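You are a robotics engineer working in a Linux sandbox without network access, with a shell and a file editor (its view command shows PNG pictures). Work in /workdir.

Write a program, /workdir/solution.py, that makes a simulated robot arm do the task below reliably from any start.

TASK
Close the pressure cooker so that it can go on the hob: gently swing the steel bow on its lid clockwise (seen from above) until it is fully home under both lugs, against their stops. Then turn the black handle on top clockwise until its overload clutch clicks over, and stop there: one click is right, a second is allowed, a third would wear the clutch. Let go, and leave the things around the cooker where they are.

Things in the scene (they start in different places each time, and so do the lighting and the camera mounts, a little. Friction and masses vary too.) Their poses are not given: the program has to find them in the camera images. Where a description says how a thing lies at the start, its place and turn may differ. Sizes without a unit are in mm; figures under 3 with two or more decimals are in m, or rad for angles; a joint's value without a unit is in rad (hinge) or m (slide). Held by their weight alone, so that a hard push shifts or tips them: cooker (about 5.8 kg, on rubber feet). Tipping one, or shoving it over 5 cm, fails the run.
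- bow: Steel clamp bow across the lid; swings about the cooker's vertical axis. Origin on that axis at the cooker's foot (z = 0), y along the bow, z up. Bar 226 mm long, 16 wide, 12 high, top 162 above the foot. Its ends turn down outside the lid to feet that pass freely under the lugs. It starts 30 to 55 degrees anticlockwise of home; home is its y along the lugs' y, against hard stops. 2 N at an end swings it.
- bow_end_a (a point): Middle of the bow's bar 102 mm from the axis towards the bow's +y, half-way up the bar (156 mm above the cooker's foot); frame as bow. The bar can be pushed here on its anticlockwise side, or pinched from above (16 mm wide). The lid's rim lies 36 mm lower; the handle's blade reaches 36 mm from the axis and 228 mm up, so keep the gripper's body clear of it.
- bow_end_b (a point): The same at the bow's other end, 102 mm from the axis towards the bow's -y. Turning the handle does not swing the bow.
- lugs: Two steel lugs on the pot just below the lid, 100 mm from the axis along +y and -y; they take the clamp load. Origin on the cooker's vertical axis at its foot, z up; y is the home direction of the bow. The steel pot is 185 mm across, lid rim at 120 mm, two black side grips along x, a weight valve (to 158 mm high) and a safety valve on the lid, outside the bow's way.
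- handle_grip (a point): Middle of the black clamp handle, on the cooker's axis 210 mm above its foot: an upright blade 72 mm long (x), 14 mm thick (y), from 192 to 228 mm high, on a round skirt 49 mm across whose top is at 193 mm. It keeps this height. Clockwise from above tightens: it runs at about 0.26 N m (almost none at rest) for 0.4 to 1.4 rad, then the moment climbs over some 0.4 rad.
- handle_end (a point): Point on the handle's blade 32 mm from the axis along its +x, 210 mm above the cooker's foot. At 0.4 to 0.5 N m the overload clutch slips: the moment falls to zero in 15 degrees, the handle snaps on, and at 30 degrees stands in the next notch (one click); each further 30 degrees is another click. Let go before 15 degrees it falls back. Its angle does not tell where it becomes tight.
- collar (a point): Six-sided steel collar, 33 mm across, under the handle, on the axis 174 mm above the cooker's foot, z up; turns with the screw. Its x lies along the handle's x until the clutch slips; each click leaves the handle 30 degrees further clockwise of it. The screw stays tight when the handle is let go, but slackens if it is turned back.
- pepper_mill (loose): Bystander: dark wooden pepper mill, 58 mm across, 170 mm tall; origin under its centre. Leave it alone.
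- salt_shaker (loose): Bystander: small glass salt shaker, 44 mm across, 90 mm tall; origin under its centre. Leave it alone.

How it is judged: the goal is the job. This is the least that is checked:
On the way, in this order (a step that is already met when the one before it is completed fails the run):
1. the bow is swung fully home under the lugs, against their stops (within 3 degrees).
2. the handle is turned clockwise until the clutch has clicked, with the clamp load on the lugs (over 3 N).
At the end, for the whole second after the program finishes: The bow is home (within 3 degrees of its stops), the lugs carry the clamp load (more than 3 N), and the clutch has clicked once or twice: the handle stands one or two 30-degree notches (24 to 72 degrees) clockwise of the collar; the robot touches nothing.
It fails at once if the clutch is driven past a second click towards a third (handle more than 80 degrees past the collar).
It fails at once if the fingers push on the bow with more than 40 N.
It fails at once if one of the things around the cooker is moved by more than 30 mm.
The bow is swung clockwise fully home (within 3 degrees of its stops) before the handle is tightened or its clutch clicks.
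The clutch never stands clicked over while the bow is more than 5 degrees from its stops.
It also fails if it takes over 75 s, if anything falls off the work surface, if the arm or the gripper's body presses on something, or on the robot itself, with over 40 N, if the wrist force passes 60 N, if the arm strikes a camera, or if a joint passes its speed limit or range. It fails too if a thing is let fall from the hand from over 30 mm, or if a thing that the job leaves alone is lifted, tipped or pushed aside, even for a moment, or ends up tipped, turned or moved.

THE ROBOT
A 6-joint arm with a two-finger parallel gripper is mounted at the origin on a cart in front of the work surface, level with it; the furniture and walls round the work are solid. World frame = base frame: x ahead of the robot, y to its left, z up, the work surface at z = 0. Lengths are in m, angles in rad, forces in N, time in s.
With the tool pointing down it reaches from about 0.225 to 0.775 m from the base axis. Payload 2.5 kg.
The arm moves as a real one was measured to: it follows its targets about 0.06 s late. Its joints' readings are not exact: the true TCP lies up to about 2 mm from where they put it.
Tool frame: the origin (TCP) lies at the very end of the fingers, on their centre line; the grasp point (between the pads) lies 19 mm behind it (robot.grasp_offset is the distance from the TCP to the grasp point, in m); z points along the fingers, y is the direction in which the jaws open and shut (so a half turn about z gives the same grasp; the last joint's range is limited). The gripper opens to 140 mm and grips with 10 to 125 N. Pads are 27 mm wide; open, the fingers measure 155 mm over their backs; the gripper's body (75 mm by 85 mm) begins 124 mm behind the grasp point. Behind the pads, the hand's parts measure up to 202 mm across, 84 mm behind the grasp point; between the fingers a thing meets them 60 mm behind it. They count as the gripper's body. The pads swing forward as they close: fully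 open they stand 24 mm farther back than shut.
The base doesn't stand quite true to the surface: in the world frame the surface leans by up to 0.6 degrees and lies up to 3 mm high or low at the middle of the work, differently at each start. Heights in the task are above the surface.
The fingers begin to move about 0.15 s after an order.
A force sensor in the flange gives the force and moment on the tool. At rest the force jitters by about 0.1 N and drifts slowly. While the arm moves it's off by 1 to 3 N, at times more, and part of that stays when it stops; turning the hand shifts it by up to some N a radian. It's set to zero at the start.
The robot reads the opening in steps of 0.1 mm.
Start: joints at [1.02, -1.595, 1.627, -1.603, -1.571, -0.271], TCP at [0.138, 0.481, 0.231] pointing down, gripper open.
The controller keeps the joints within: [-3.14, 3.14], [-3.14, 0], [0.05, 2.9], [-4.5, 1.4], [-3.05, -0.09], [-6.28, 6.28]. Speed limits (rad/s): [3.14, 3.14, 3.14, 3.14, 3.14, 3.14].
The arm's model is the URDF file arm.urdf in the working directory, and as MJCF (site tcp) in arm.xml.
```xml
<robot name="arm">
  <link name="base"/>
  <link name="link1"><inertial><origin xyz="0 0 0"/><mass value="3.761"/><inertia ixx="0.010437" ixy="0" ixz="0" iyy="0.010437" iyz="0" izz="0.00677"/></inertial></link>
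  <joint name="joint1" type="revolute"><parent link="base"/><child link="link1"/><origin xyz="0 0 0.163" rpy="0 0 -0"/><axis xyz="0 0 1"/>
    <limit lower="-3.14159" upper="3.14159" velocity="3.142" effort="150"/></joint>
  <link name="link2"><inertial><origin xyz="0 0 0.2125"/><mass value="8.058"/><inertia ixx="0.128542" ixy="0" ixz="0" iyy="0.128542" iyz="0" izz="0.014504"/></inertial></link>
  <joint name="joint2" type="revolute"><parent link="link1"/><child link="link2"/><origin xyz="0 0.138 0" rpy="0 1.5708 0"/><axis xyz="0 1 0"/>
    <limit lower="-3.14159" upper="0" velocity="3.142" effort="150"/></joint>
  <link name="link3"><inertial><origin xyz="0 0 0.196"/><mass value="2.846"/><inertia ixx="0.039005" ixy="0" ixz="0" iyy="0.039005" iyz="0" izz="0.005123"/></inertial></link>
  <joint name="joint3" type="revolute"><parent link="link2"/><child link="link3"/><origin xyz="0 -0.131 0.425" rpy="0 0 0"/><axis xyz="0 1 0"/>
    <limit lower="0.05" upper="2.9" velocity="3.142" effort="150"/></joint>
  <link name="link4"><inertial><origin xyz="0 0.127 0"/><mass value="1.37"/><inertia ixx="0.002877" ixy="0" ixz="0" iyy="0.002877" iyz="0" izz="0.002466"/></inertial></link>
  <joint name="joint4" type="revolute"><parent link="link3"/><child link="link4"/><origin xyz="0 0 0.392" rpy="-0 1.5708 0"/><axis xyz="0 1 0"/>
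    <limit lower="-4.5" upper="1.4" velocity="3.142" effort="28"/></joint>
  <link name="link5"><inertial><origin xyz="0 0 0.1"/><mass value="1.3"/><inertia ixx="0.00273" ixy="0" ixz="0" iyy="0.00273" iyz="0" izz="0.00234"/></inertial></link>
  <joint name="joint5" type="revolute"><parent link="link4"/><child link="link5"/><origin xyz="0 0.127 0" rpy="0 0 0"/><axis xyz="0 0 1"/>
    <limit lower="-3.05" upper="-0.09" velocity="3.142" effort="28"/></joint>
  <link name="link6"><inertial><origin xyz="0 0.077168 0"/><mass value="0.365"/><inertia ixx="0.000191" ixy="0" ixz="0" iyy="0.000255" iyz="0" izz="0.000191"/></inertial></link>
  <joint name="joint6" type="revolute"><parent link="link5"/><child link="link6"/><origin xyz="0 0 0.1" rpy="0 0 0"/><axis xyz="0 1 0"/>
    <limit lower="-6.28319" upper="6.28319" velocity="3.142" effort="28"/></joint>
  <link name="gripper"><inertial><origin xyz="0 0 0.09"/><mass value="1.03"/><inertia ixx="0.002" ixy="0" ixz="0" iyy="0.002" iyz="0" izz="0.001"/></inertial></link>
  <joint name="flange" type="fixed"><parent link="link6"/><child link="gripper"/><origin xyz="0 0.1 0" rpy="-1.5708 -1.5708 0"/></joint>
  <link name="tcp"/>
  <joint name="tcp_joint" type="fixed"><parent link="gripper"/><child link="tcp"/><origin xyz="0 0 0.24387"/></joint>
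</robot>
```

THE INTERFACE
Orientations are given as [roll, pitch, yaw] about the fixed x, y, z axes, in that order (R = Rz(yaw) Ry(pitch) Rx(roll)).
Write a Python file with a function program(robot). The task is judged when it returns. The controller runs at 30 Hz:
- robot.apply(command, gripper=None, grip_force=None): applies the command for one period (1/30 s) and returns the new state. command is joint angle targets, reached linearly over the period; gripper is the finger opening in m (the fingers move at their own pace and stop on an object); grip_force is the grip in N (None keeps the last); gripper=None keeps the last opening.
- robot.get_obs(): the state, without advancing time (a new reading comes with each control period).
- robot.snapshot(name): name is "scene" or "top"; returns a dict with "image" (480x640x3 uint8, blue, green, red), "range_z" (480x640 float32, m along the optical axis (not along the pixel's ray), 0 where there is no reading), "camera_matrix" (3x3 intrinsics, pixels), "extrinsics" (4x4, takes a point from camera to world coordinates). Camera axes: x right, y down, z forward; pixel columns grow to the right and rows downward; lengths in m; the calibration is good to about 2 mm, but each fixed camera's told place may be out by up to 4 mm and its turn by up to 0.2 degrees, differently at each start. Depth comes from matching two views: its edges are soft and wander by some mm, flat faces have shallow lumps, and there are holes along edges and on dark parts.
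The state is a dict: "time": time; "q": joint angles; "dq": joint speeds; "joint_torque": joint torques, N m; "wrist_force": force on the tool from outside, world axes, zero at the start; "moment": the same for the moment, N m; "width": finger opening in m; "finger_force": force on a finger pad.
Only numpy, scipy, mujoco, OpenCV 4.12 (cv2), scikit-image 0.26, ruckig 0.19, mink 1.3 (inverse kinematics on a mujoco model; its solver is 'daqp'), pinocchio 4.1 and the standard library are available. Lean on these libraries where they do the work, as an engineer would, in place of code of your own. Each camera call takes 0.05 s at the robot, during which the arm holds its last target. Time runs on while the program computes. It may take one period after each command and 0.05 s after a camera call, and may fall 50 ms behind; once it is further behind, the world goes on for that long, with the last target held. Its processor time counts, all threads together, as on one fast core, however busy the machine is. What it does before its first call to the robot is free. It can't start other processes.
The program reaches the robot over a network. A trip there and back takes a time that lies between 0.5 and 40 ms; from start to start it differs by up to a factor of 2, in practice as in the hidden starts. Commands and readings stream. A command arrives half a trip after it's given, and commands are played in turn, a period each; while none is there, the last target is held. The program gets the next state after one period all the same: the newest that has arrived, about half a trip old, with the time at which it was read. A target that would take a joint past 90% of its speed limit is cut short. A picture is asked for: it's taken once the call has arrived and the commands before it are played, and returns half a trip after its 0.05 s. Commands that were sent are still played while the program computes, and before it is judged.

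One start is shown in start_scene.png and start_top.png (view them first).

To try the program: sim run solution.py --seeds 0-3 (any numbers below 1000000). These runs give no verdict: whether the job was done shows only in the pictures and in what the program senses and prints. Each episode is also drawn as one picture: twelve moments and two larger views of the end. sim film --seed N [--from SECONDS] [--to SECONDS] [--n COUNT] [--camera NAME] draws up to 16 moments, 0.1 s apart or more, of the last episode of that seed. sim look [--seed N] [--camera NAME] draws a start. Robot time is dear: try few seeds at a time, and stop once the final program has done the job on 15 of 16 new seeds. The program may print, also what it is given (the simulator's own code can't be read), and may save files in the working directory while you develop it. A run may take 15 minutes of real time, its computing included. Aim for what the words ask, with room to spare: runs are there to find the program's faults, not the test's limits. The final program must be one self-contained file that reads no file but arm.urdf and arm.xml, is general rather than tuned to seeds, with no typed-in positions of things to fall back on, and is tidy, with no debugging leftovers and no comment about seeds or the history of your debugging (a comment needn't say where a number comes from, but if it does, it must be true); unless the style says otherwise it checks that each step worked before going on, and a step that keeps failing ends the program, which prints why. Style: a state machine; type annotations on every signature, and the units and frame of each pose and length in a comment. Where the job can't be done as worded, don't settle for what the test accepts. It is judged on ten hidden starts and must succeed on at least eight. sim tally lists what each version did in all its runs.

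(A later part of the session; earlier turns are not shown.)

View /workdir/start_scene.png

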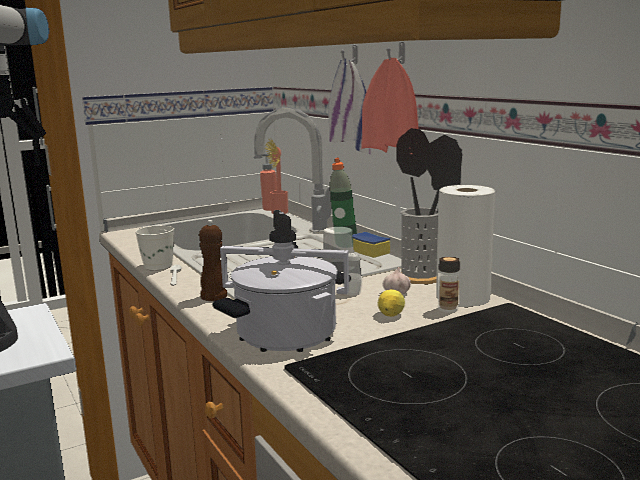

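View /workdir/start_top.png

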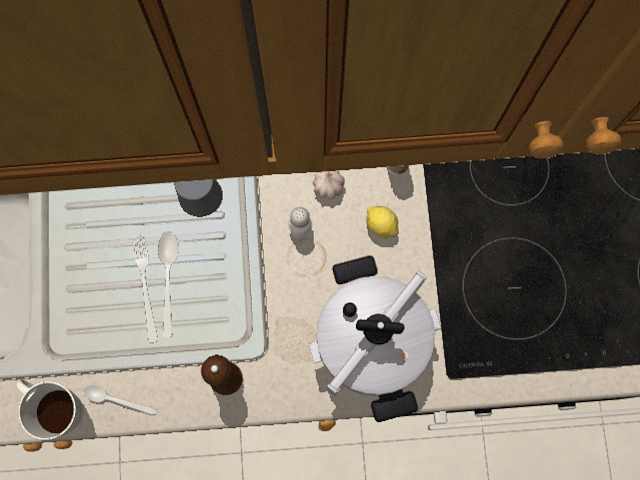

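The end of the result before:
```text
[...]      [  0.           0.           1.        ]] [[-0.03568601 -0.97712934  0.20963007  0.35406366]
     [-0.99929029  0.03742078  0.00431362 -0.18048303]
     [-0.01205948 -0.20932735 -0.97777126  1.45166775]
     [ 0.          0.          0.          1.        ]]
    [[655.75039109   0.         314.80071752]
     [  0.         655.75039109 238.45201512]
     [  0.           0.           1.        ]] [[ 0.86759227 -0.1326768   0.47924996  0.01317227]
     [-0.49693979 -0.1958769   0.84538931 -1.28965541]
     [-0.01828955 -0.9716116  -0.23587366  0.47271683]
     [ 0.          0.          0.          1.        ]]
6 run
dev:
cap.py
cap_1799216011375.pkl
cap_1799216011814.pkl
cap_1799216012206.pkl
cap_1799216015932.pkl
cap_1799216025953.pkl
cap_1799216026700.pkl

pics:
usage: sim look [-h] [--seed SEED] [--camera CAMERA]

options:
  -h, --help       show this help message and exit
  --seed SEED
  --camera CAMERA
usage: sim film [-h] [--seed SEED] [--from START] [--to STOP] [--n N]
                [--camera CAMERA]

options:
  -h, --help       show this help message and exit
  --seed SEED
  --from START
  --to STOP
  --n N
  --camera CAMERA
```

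```bash
cd /workdir; cat > dev/v.py <<'E'
import numpy as np,pickle,glob,cv2
def cloud(s):
    K=s['camera_matrix'];T=s['extrinsics'];z=s['range_z']
    v,u=np.mgrid[:480,:640]
    p=np.stack([(u-K[0,2])/K[0,0]*z,(v-K[1,2])/K[1,1]*z,z],-1)
    return p@T[:3,:3].T+T[:3,3]
fs=sorted(glob.glob('dev/cap_*.pkl'))
if __name__=='__main__':
  rows=[];sc=[]
  for f in fs:
    d=pickle.load(open(f,'rb'))
    s=d['top'][0];P=cloud(s)
    h=cv2.applyColorMap(np.clip(P[...,2]/0.25*255,0,255).astype('u1'),cv2.COLORMAP_TURBO);h[s['range_z']==0]=0
    rows.append(np.vstack([s['image'][130:],h[130:]])); sc.append(d['scene'][0]['image'])
  cv2.imwrite('dev/a.png',np.vstack([np.hstack(rows[:3]),np.hstack(rows[3:])]))
  cv2.imwrite('dev/b.png',np.vstack([np.hstack(sc[:3]),np.hstack(sc[3:])]))
E
python3 dev/v.py
```

View /workdir/dev/a.png

View /workdir/dev/b.png

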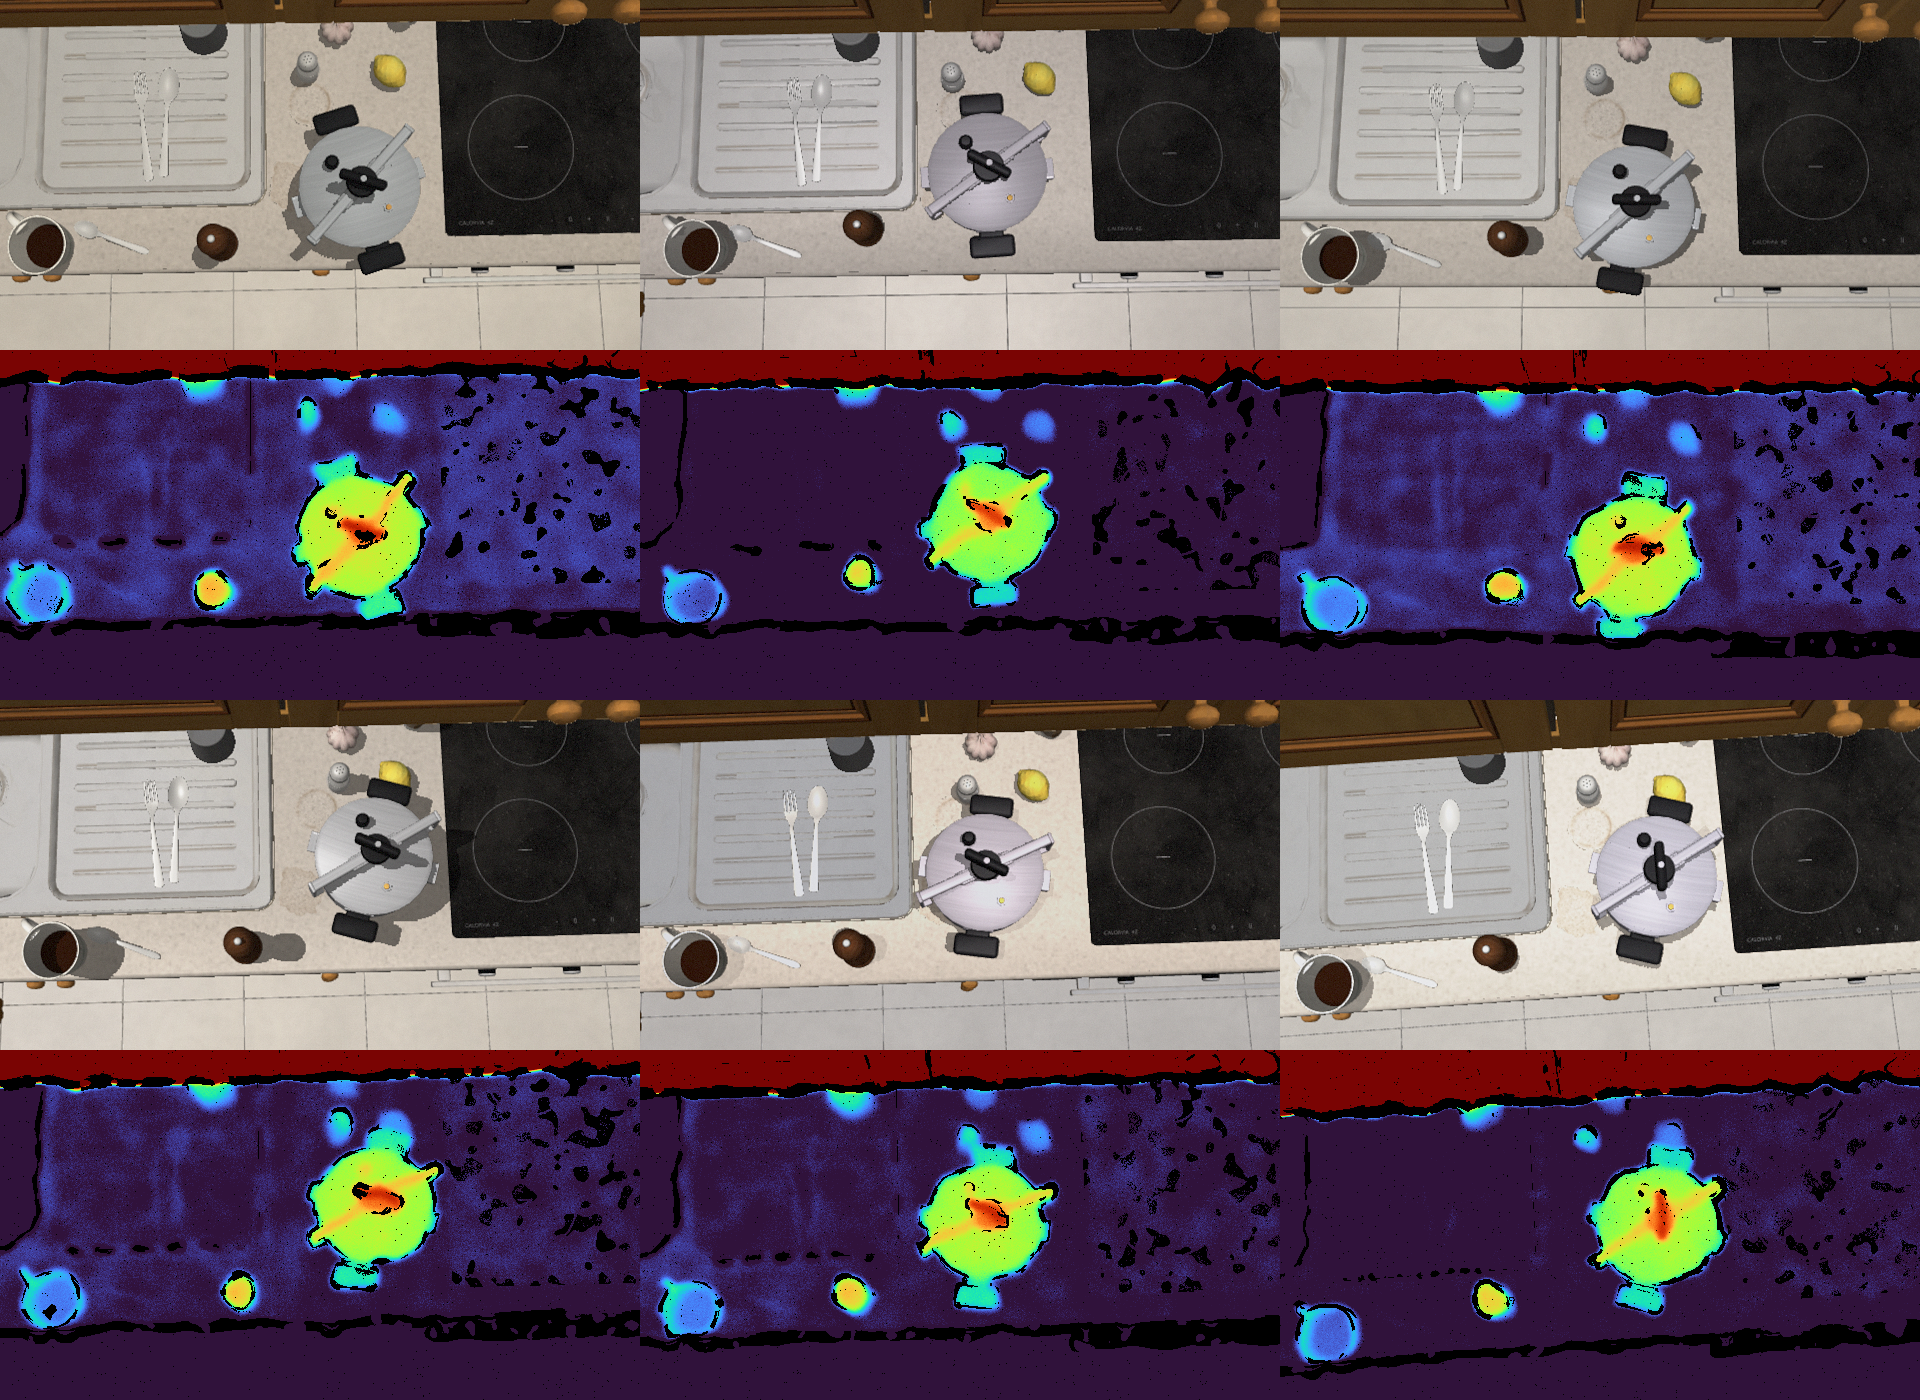

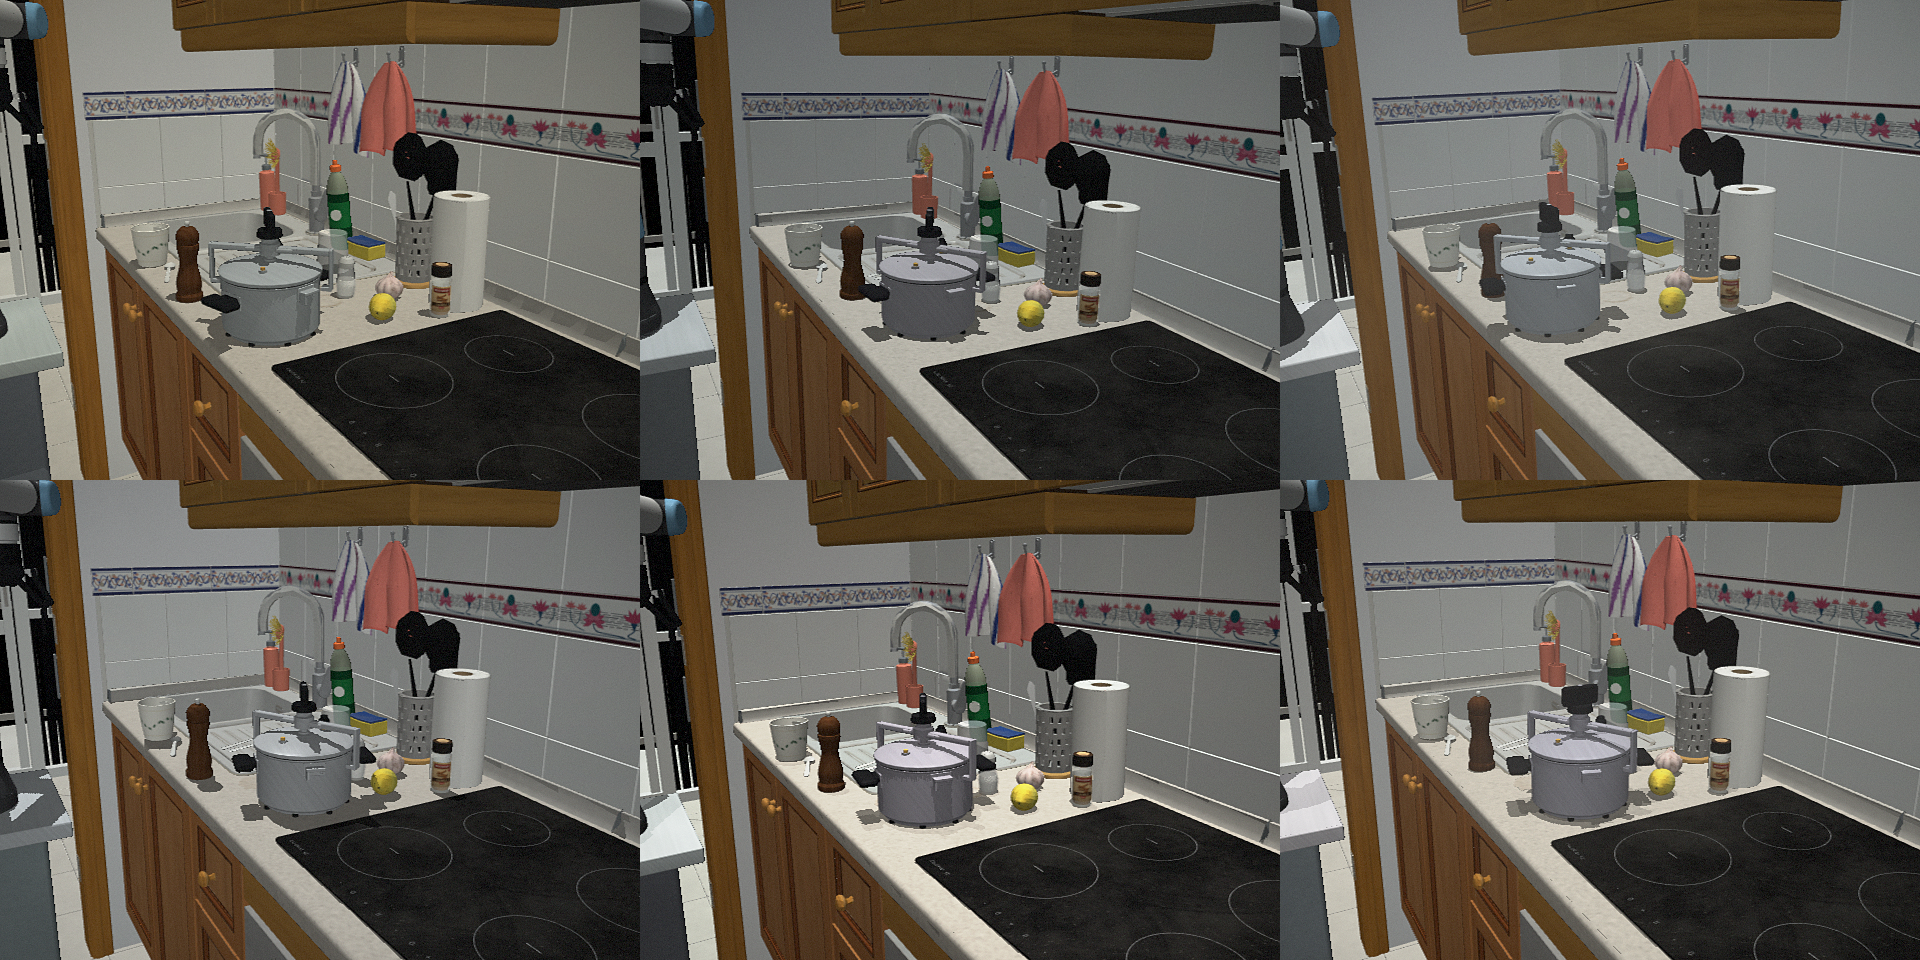

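```bash
cd /workdir; cat > dev/v2.py <<'E'
import sys;sys.path.insert(0,'dev')
from v import *
tiles=[]
for f in fs:
    d=pickle.load(open(f,'rb'))
    s=d['top'][0];P=cloud(s);ok=s['range_z']>0
    m=ok&(P[...,2]>0.19)&(P[...,2]<0.26)&(P[...,0]<0.68)
    c=np.median(P[m],0);v,u=np.median(np.nonzero(m),1).astype(int)
    t=ok&(abs(P[...,2])<0.03)&(P[...,0]>.45)&(P[...,0]<.75)
    print(c,np.median(P[t][:,2]), 'rep diff',np.std((s['range_z']-d['top'][1]['range_z'])[t&(d['top'][1]['range_z']>0)]))
    tiles.append(cv2.resize(s['image'][v-100:v+100,u-100:u+100],None,fx=3,fy=3,interpolation=cv2.INTER_CUBIC))
cv2.imwrite('dev/a.png',np.vstack([np.hstack(tiles[:3]),np.hstack(tiles[3:])]))
d=pickle.load(open(fs[0],'rb'))
im=np.zeros((900,1800,3),'u1')
for n in d:
    s=d[n][0];P=cloud(s)[s['range_z']>0];C=s['image'][s['range_z']>0]
    m=(abs(P[:,1]+.1)<.45)
    x=((P[m,0]+.2)*600).astype(int);y=((1.2-P[m,2])*600).astype(int);k=(x>=0)&(x<900)&(y>=0)&(y<900)
    im[y[k],x[k]]=C[m][k]//2+100
    m=P[:,2]>0.1
    x=((0.9-P[m,1])*600).astype(int);y=((1.2-P[m,0])*600).astype(int);k=(x>=0)&(x<900)&(y>=0)&(y<900)
    im[y[k],900+x[k]]=cv2.applyColorMap(np.clip(P[m,2][k]*255,0,255).astype('u1')[:,None],cv2.COLORMAP_TURBO)[:,0]
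im[::60]//=2;im[::60]+=40;im[:,::60]//=2;im[:,::60]+=40
cv2.imwrite('dev/b.png',im)
E
python3 dev/v2.py
```

View /workdir/dev/a.png

View /workdir/dev/b.png

```text
[ 0.51135675 -0.23556663  0.20974084] 0.008451614149014741 rep diff 0.0052335015
[ 0.54158245 -0.21950942  0.20595734] -0.007243242473153777 rep diff 0.005357933
[ 0.50835836 -0.21220192  0.21195436] 0.0070075822128994325 rep diff 0.0052019716
[ 0.56474598 -0.26639123  0.20875667] 0.0028789213012081483 rep diff 0.005565379
[ 0.55055515 -0.22015425  0.20886634] 0.0008524275432088002 rep diff 0.005608006
[ 0.55611496 -0.26875849  0.20833091] -0.0039560570940884165 rep diff 0.0052312617
```

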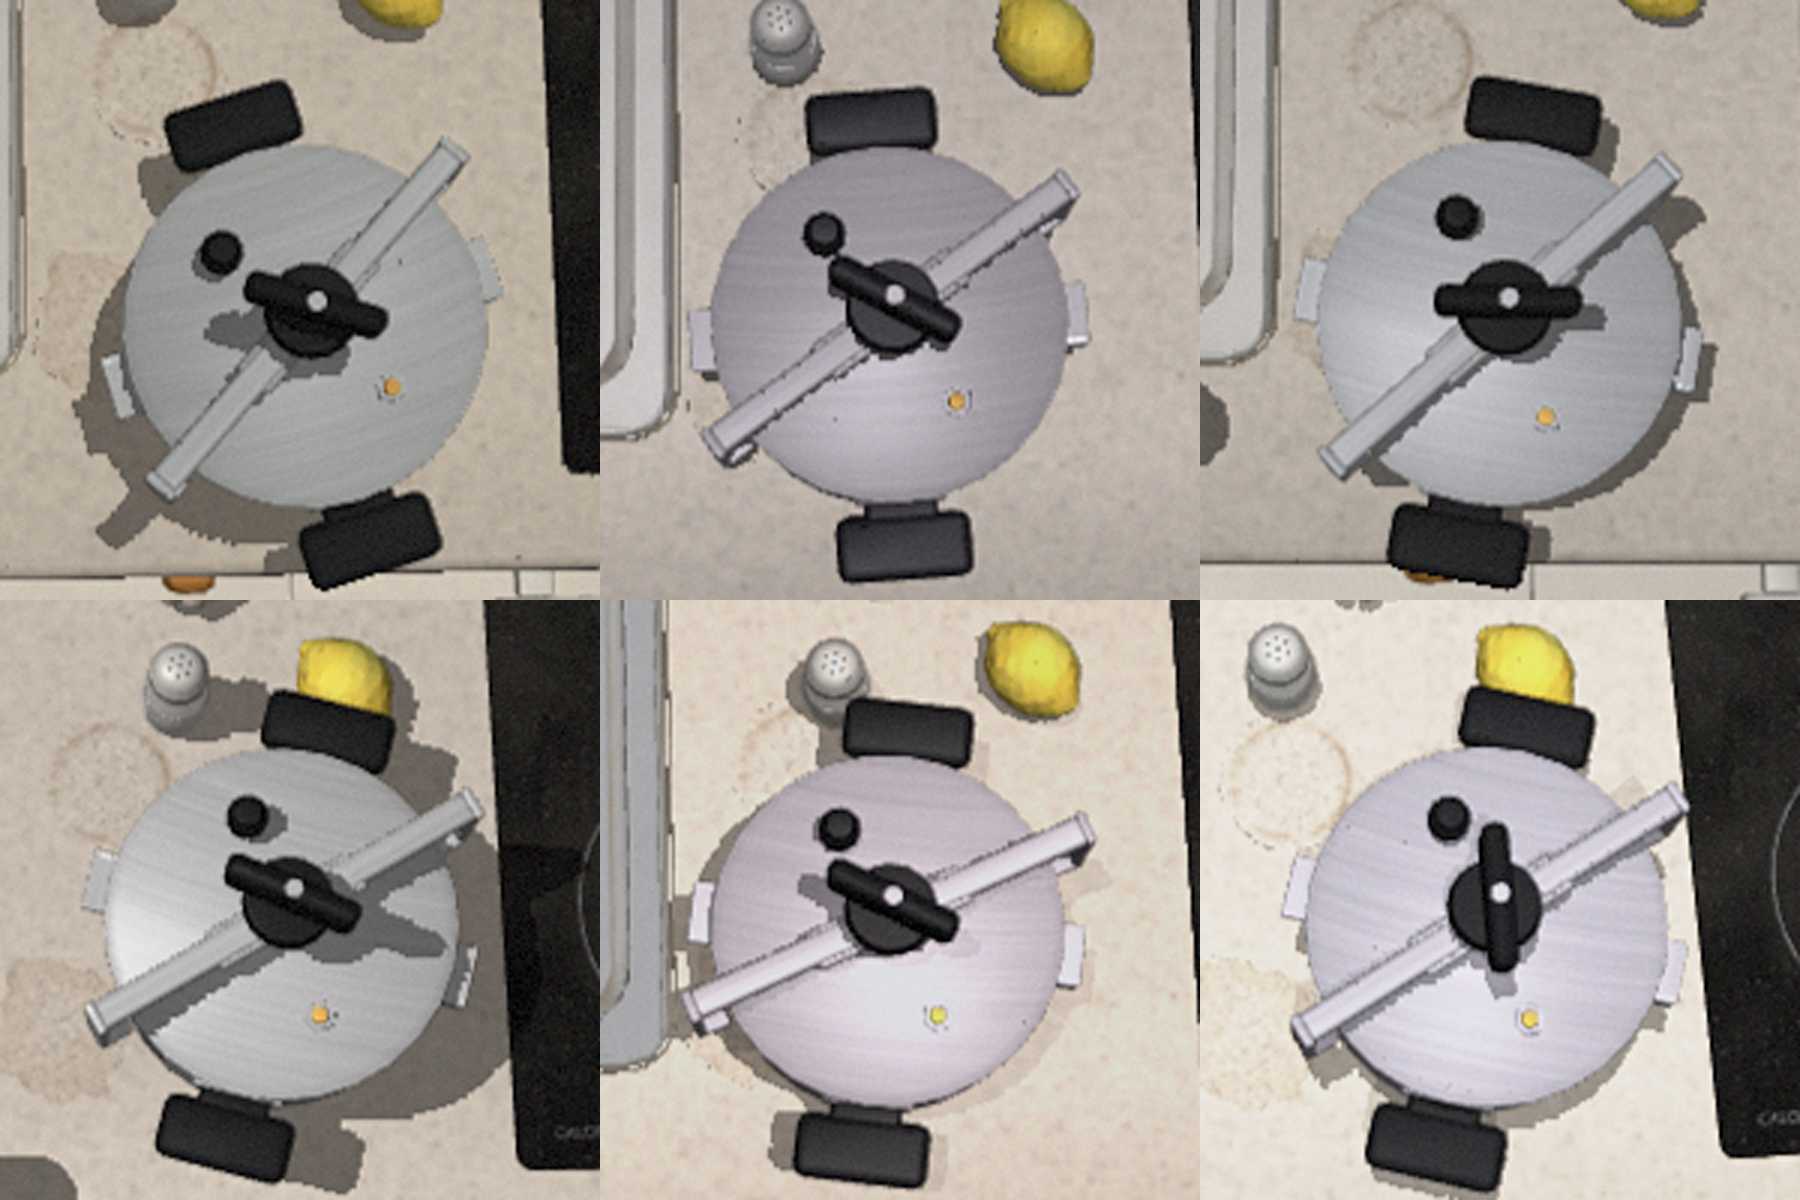

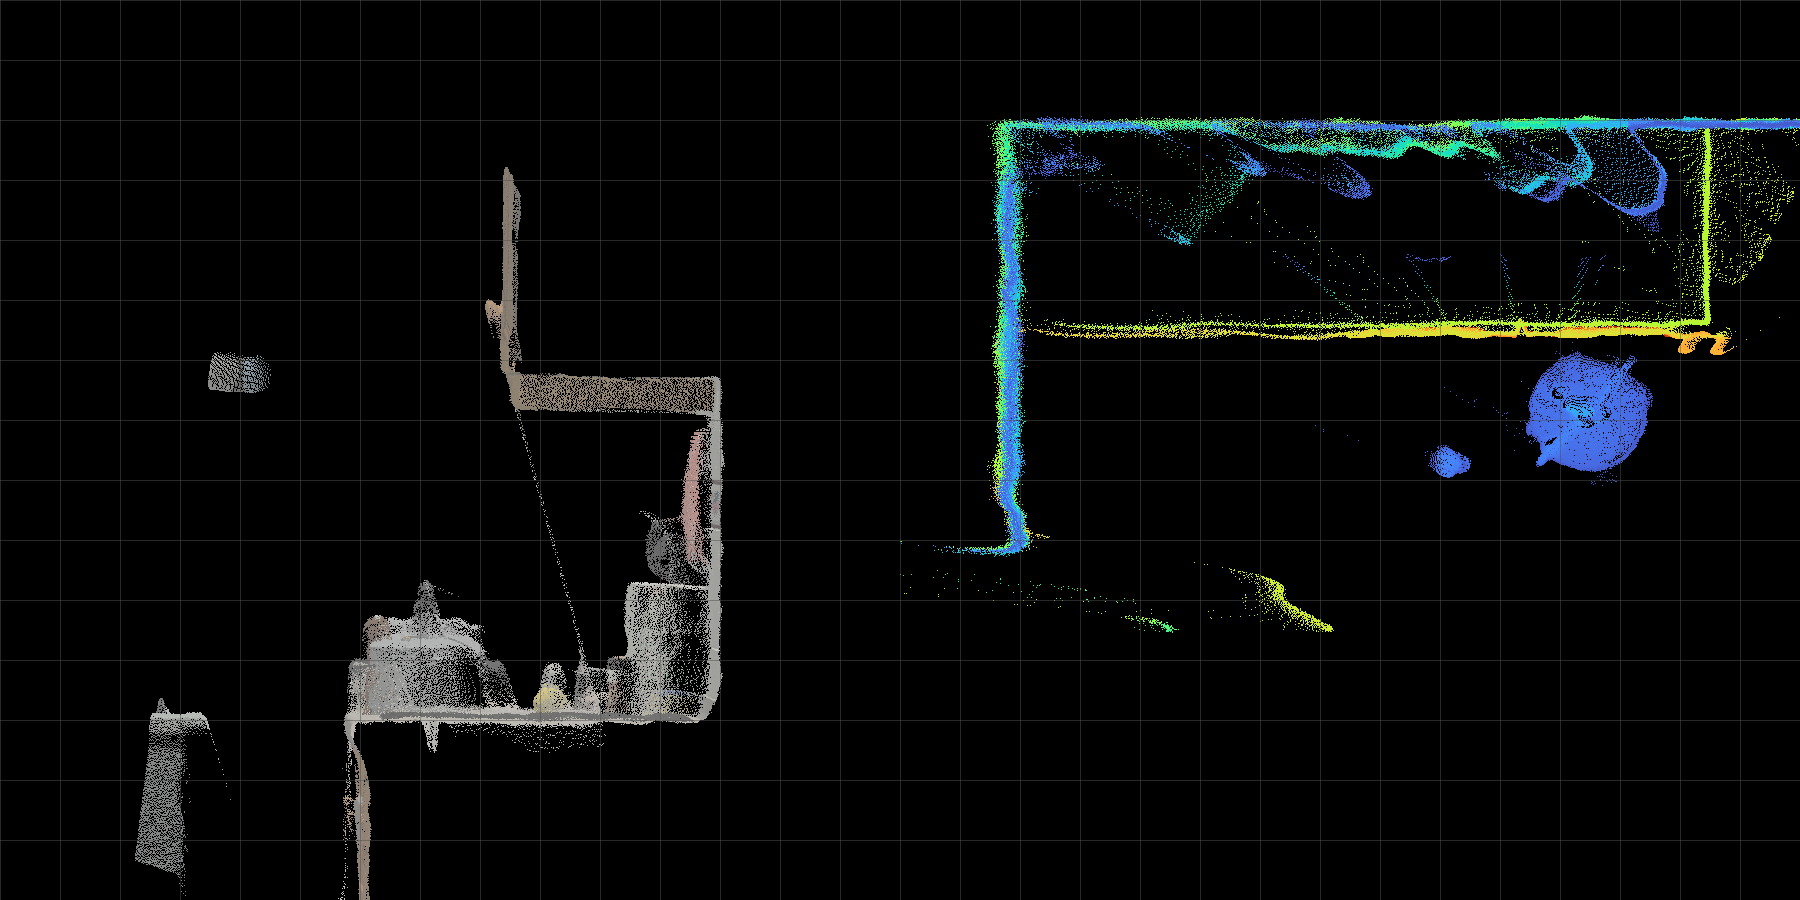

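```bash
cd /workdir; cat > dev/v3.py <<'E'
import sys;sys.path.insert(0,'dev')
from v import *
def proj(s,P):
    T=s['extrinsics'];p=(P-T[:3,3])@T[:3,:3];p=p@s['camera_matrix'].T;return p[...,:2]/p[...,2:]
def rect(s,img,c,z,yaw=0,half=.15,res=.0005):
    a=np.arange(-half,half+1e-9,res);X,Y=np.meshgrid(a,-a)
    P=np.stack([c[0]+X*np.cos(yaw)-Y*np.sin(yaw),c[1]+X*np.sin(yaw)+Y*np.cos(yaw),0*X+z],-1)
    uv=proj(s,P).astype('f4');return cv2.remap(img,uv[...,0],uv[...,1],cv2.INTER_LINEAR),P
tiles=[]
for f in fs:
    d=pickle.load(open(f,'rb'))
    s=d['top'][0];P=cloud(s);ok=s['range_z']>0
    m=ok&(P[...,2]>0.19)&(P[...,2]<0.26)&(P[...,0]<0.68)
    c=np.median(P[m],0)
    g=s['image'].max(2).astype('f4')
    r,Q=rect(s,g,c,.228,half=.015)
    k=cv2.GaussianBlur(r,(0,0),4)-2*cv2.GaussianBlur(r,(0,0),10)
    c=Q[np.unravel_index(k.argmax(),k.shape)]
    r,Q=rect(s,g,c,.095);R=np.linalg.norm(Q[...,:2]-c[:2],axis=-1)
    dk=(r<70)&(R>.107)&(R<.15)&(abs(Q[...,1]-c[1])<.075)
    a=Q[dk&(Q[...,0]>c[0])].mean(0);b=Q[dk&(Q[...,0]<c[0])].mean(0);yaw=np.arctan2(*(a-b)[1::-1])
    print(c,np.degrees(yaw),(a+b)/2-c,np.percentile(r[dk],[10,50,90]))
    t,_=rect(s,s['image'],c,.095,yaw);t=t.copy();t[::20,::4]=(0,255,0);t[::4,::20]=(0,255,0);t[300]=(0,0,255);t[:,300]=(0,0,255);tiles.append(t)
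cv2.imwrite('dev/a.png',np.vstack([np.hstack(tiles[:3]),np.hstack(tiles[3:])]))
sc=[]
for f in fs[::2]+fs[5:]:
    s=pickle.load(open(f,'rb'))['scene'][0];sc.append(cv2.resize(s['image'][190:360,190:380],None,fx=4.5,fy=4.5,interpolation=cv2.INTER_CUBIC))
cv2.imwrite('dev/b.png',np.vstack([np.hstack(sc[:2]),np.hstack(sc[2:])]))
E
python3 dev/v3.py
```

View /workdir/dev/a.png

View /workdir/dev/b.png

```text
[ 0.50985675 -0.24156663  0.228     ] 16.696902411388276 [-0.00163567  0.00158336 -0.133     ] [24.79707031 33.96875    38.015625  ]
[ 0.54108245 -0.21550942  0.228     ] 3.4405545318232065 [ 0.00066914 -0.00054357 -0.133     ] [31.19628906 55.82421875 67.59863281]
[ 0.50835836 -0.21570192  0.228     ] -10.603143293101823 [-0.00059646  0.0008862  -0.133     ] [25.88320313 36.8828125  42.6484375 ]
[ 0.56824598 -0.26139123  0.228     ] -16.348900566022607 [-0.00065696  0.00145854 -0.133     ] [25.15566406 36.453125   45.72822266]
[ 0.55155515 -0.21615425  0.228     ] -8.714340417574748 [-0.00055259  0.00232976 -0.133     ] [30.56464844 52.4375     65.00898437]
[ 0.55811496 -0.26675849  0.228     ] -16.942696023909942 [-0.00158354  0.0001331  -0.133     ] [32.98046875 48.125      55.40527344]
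```

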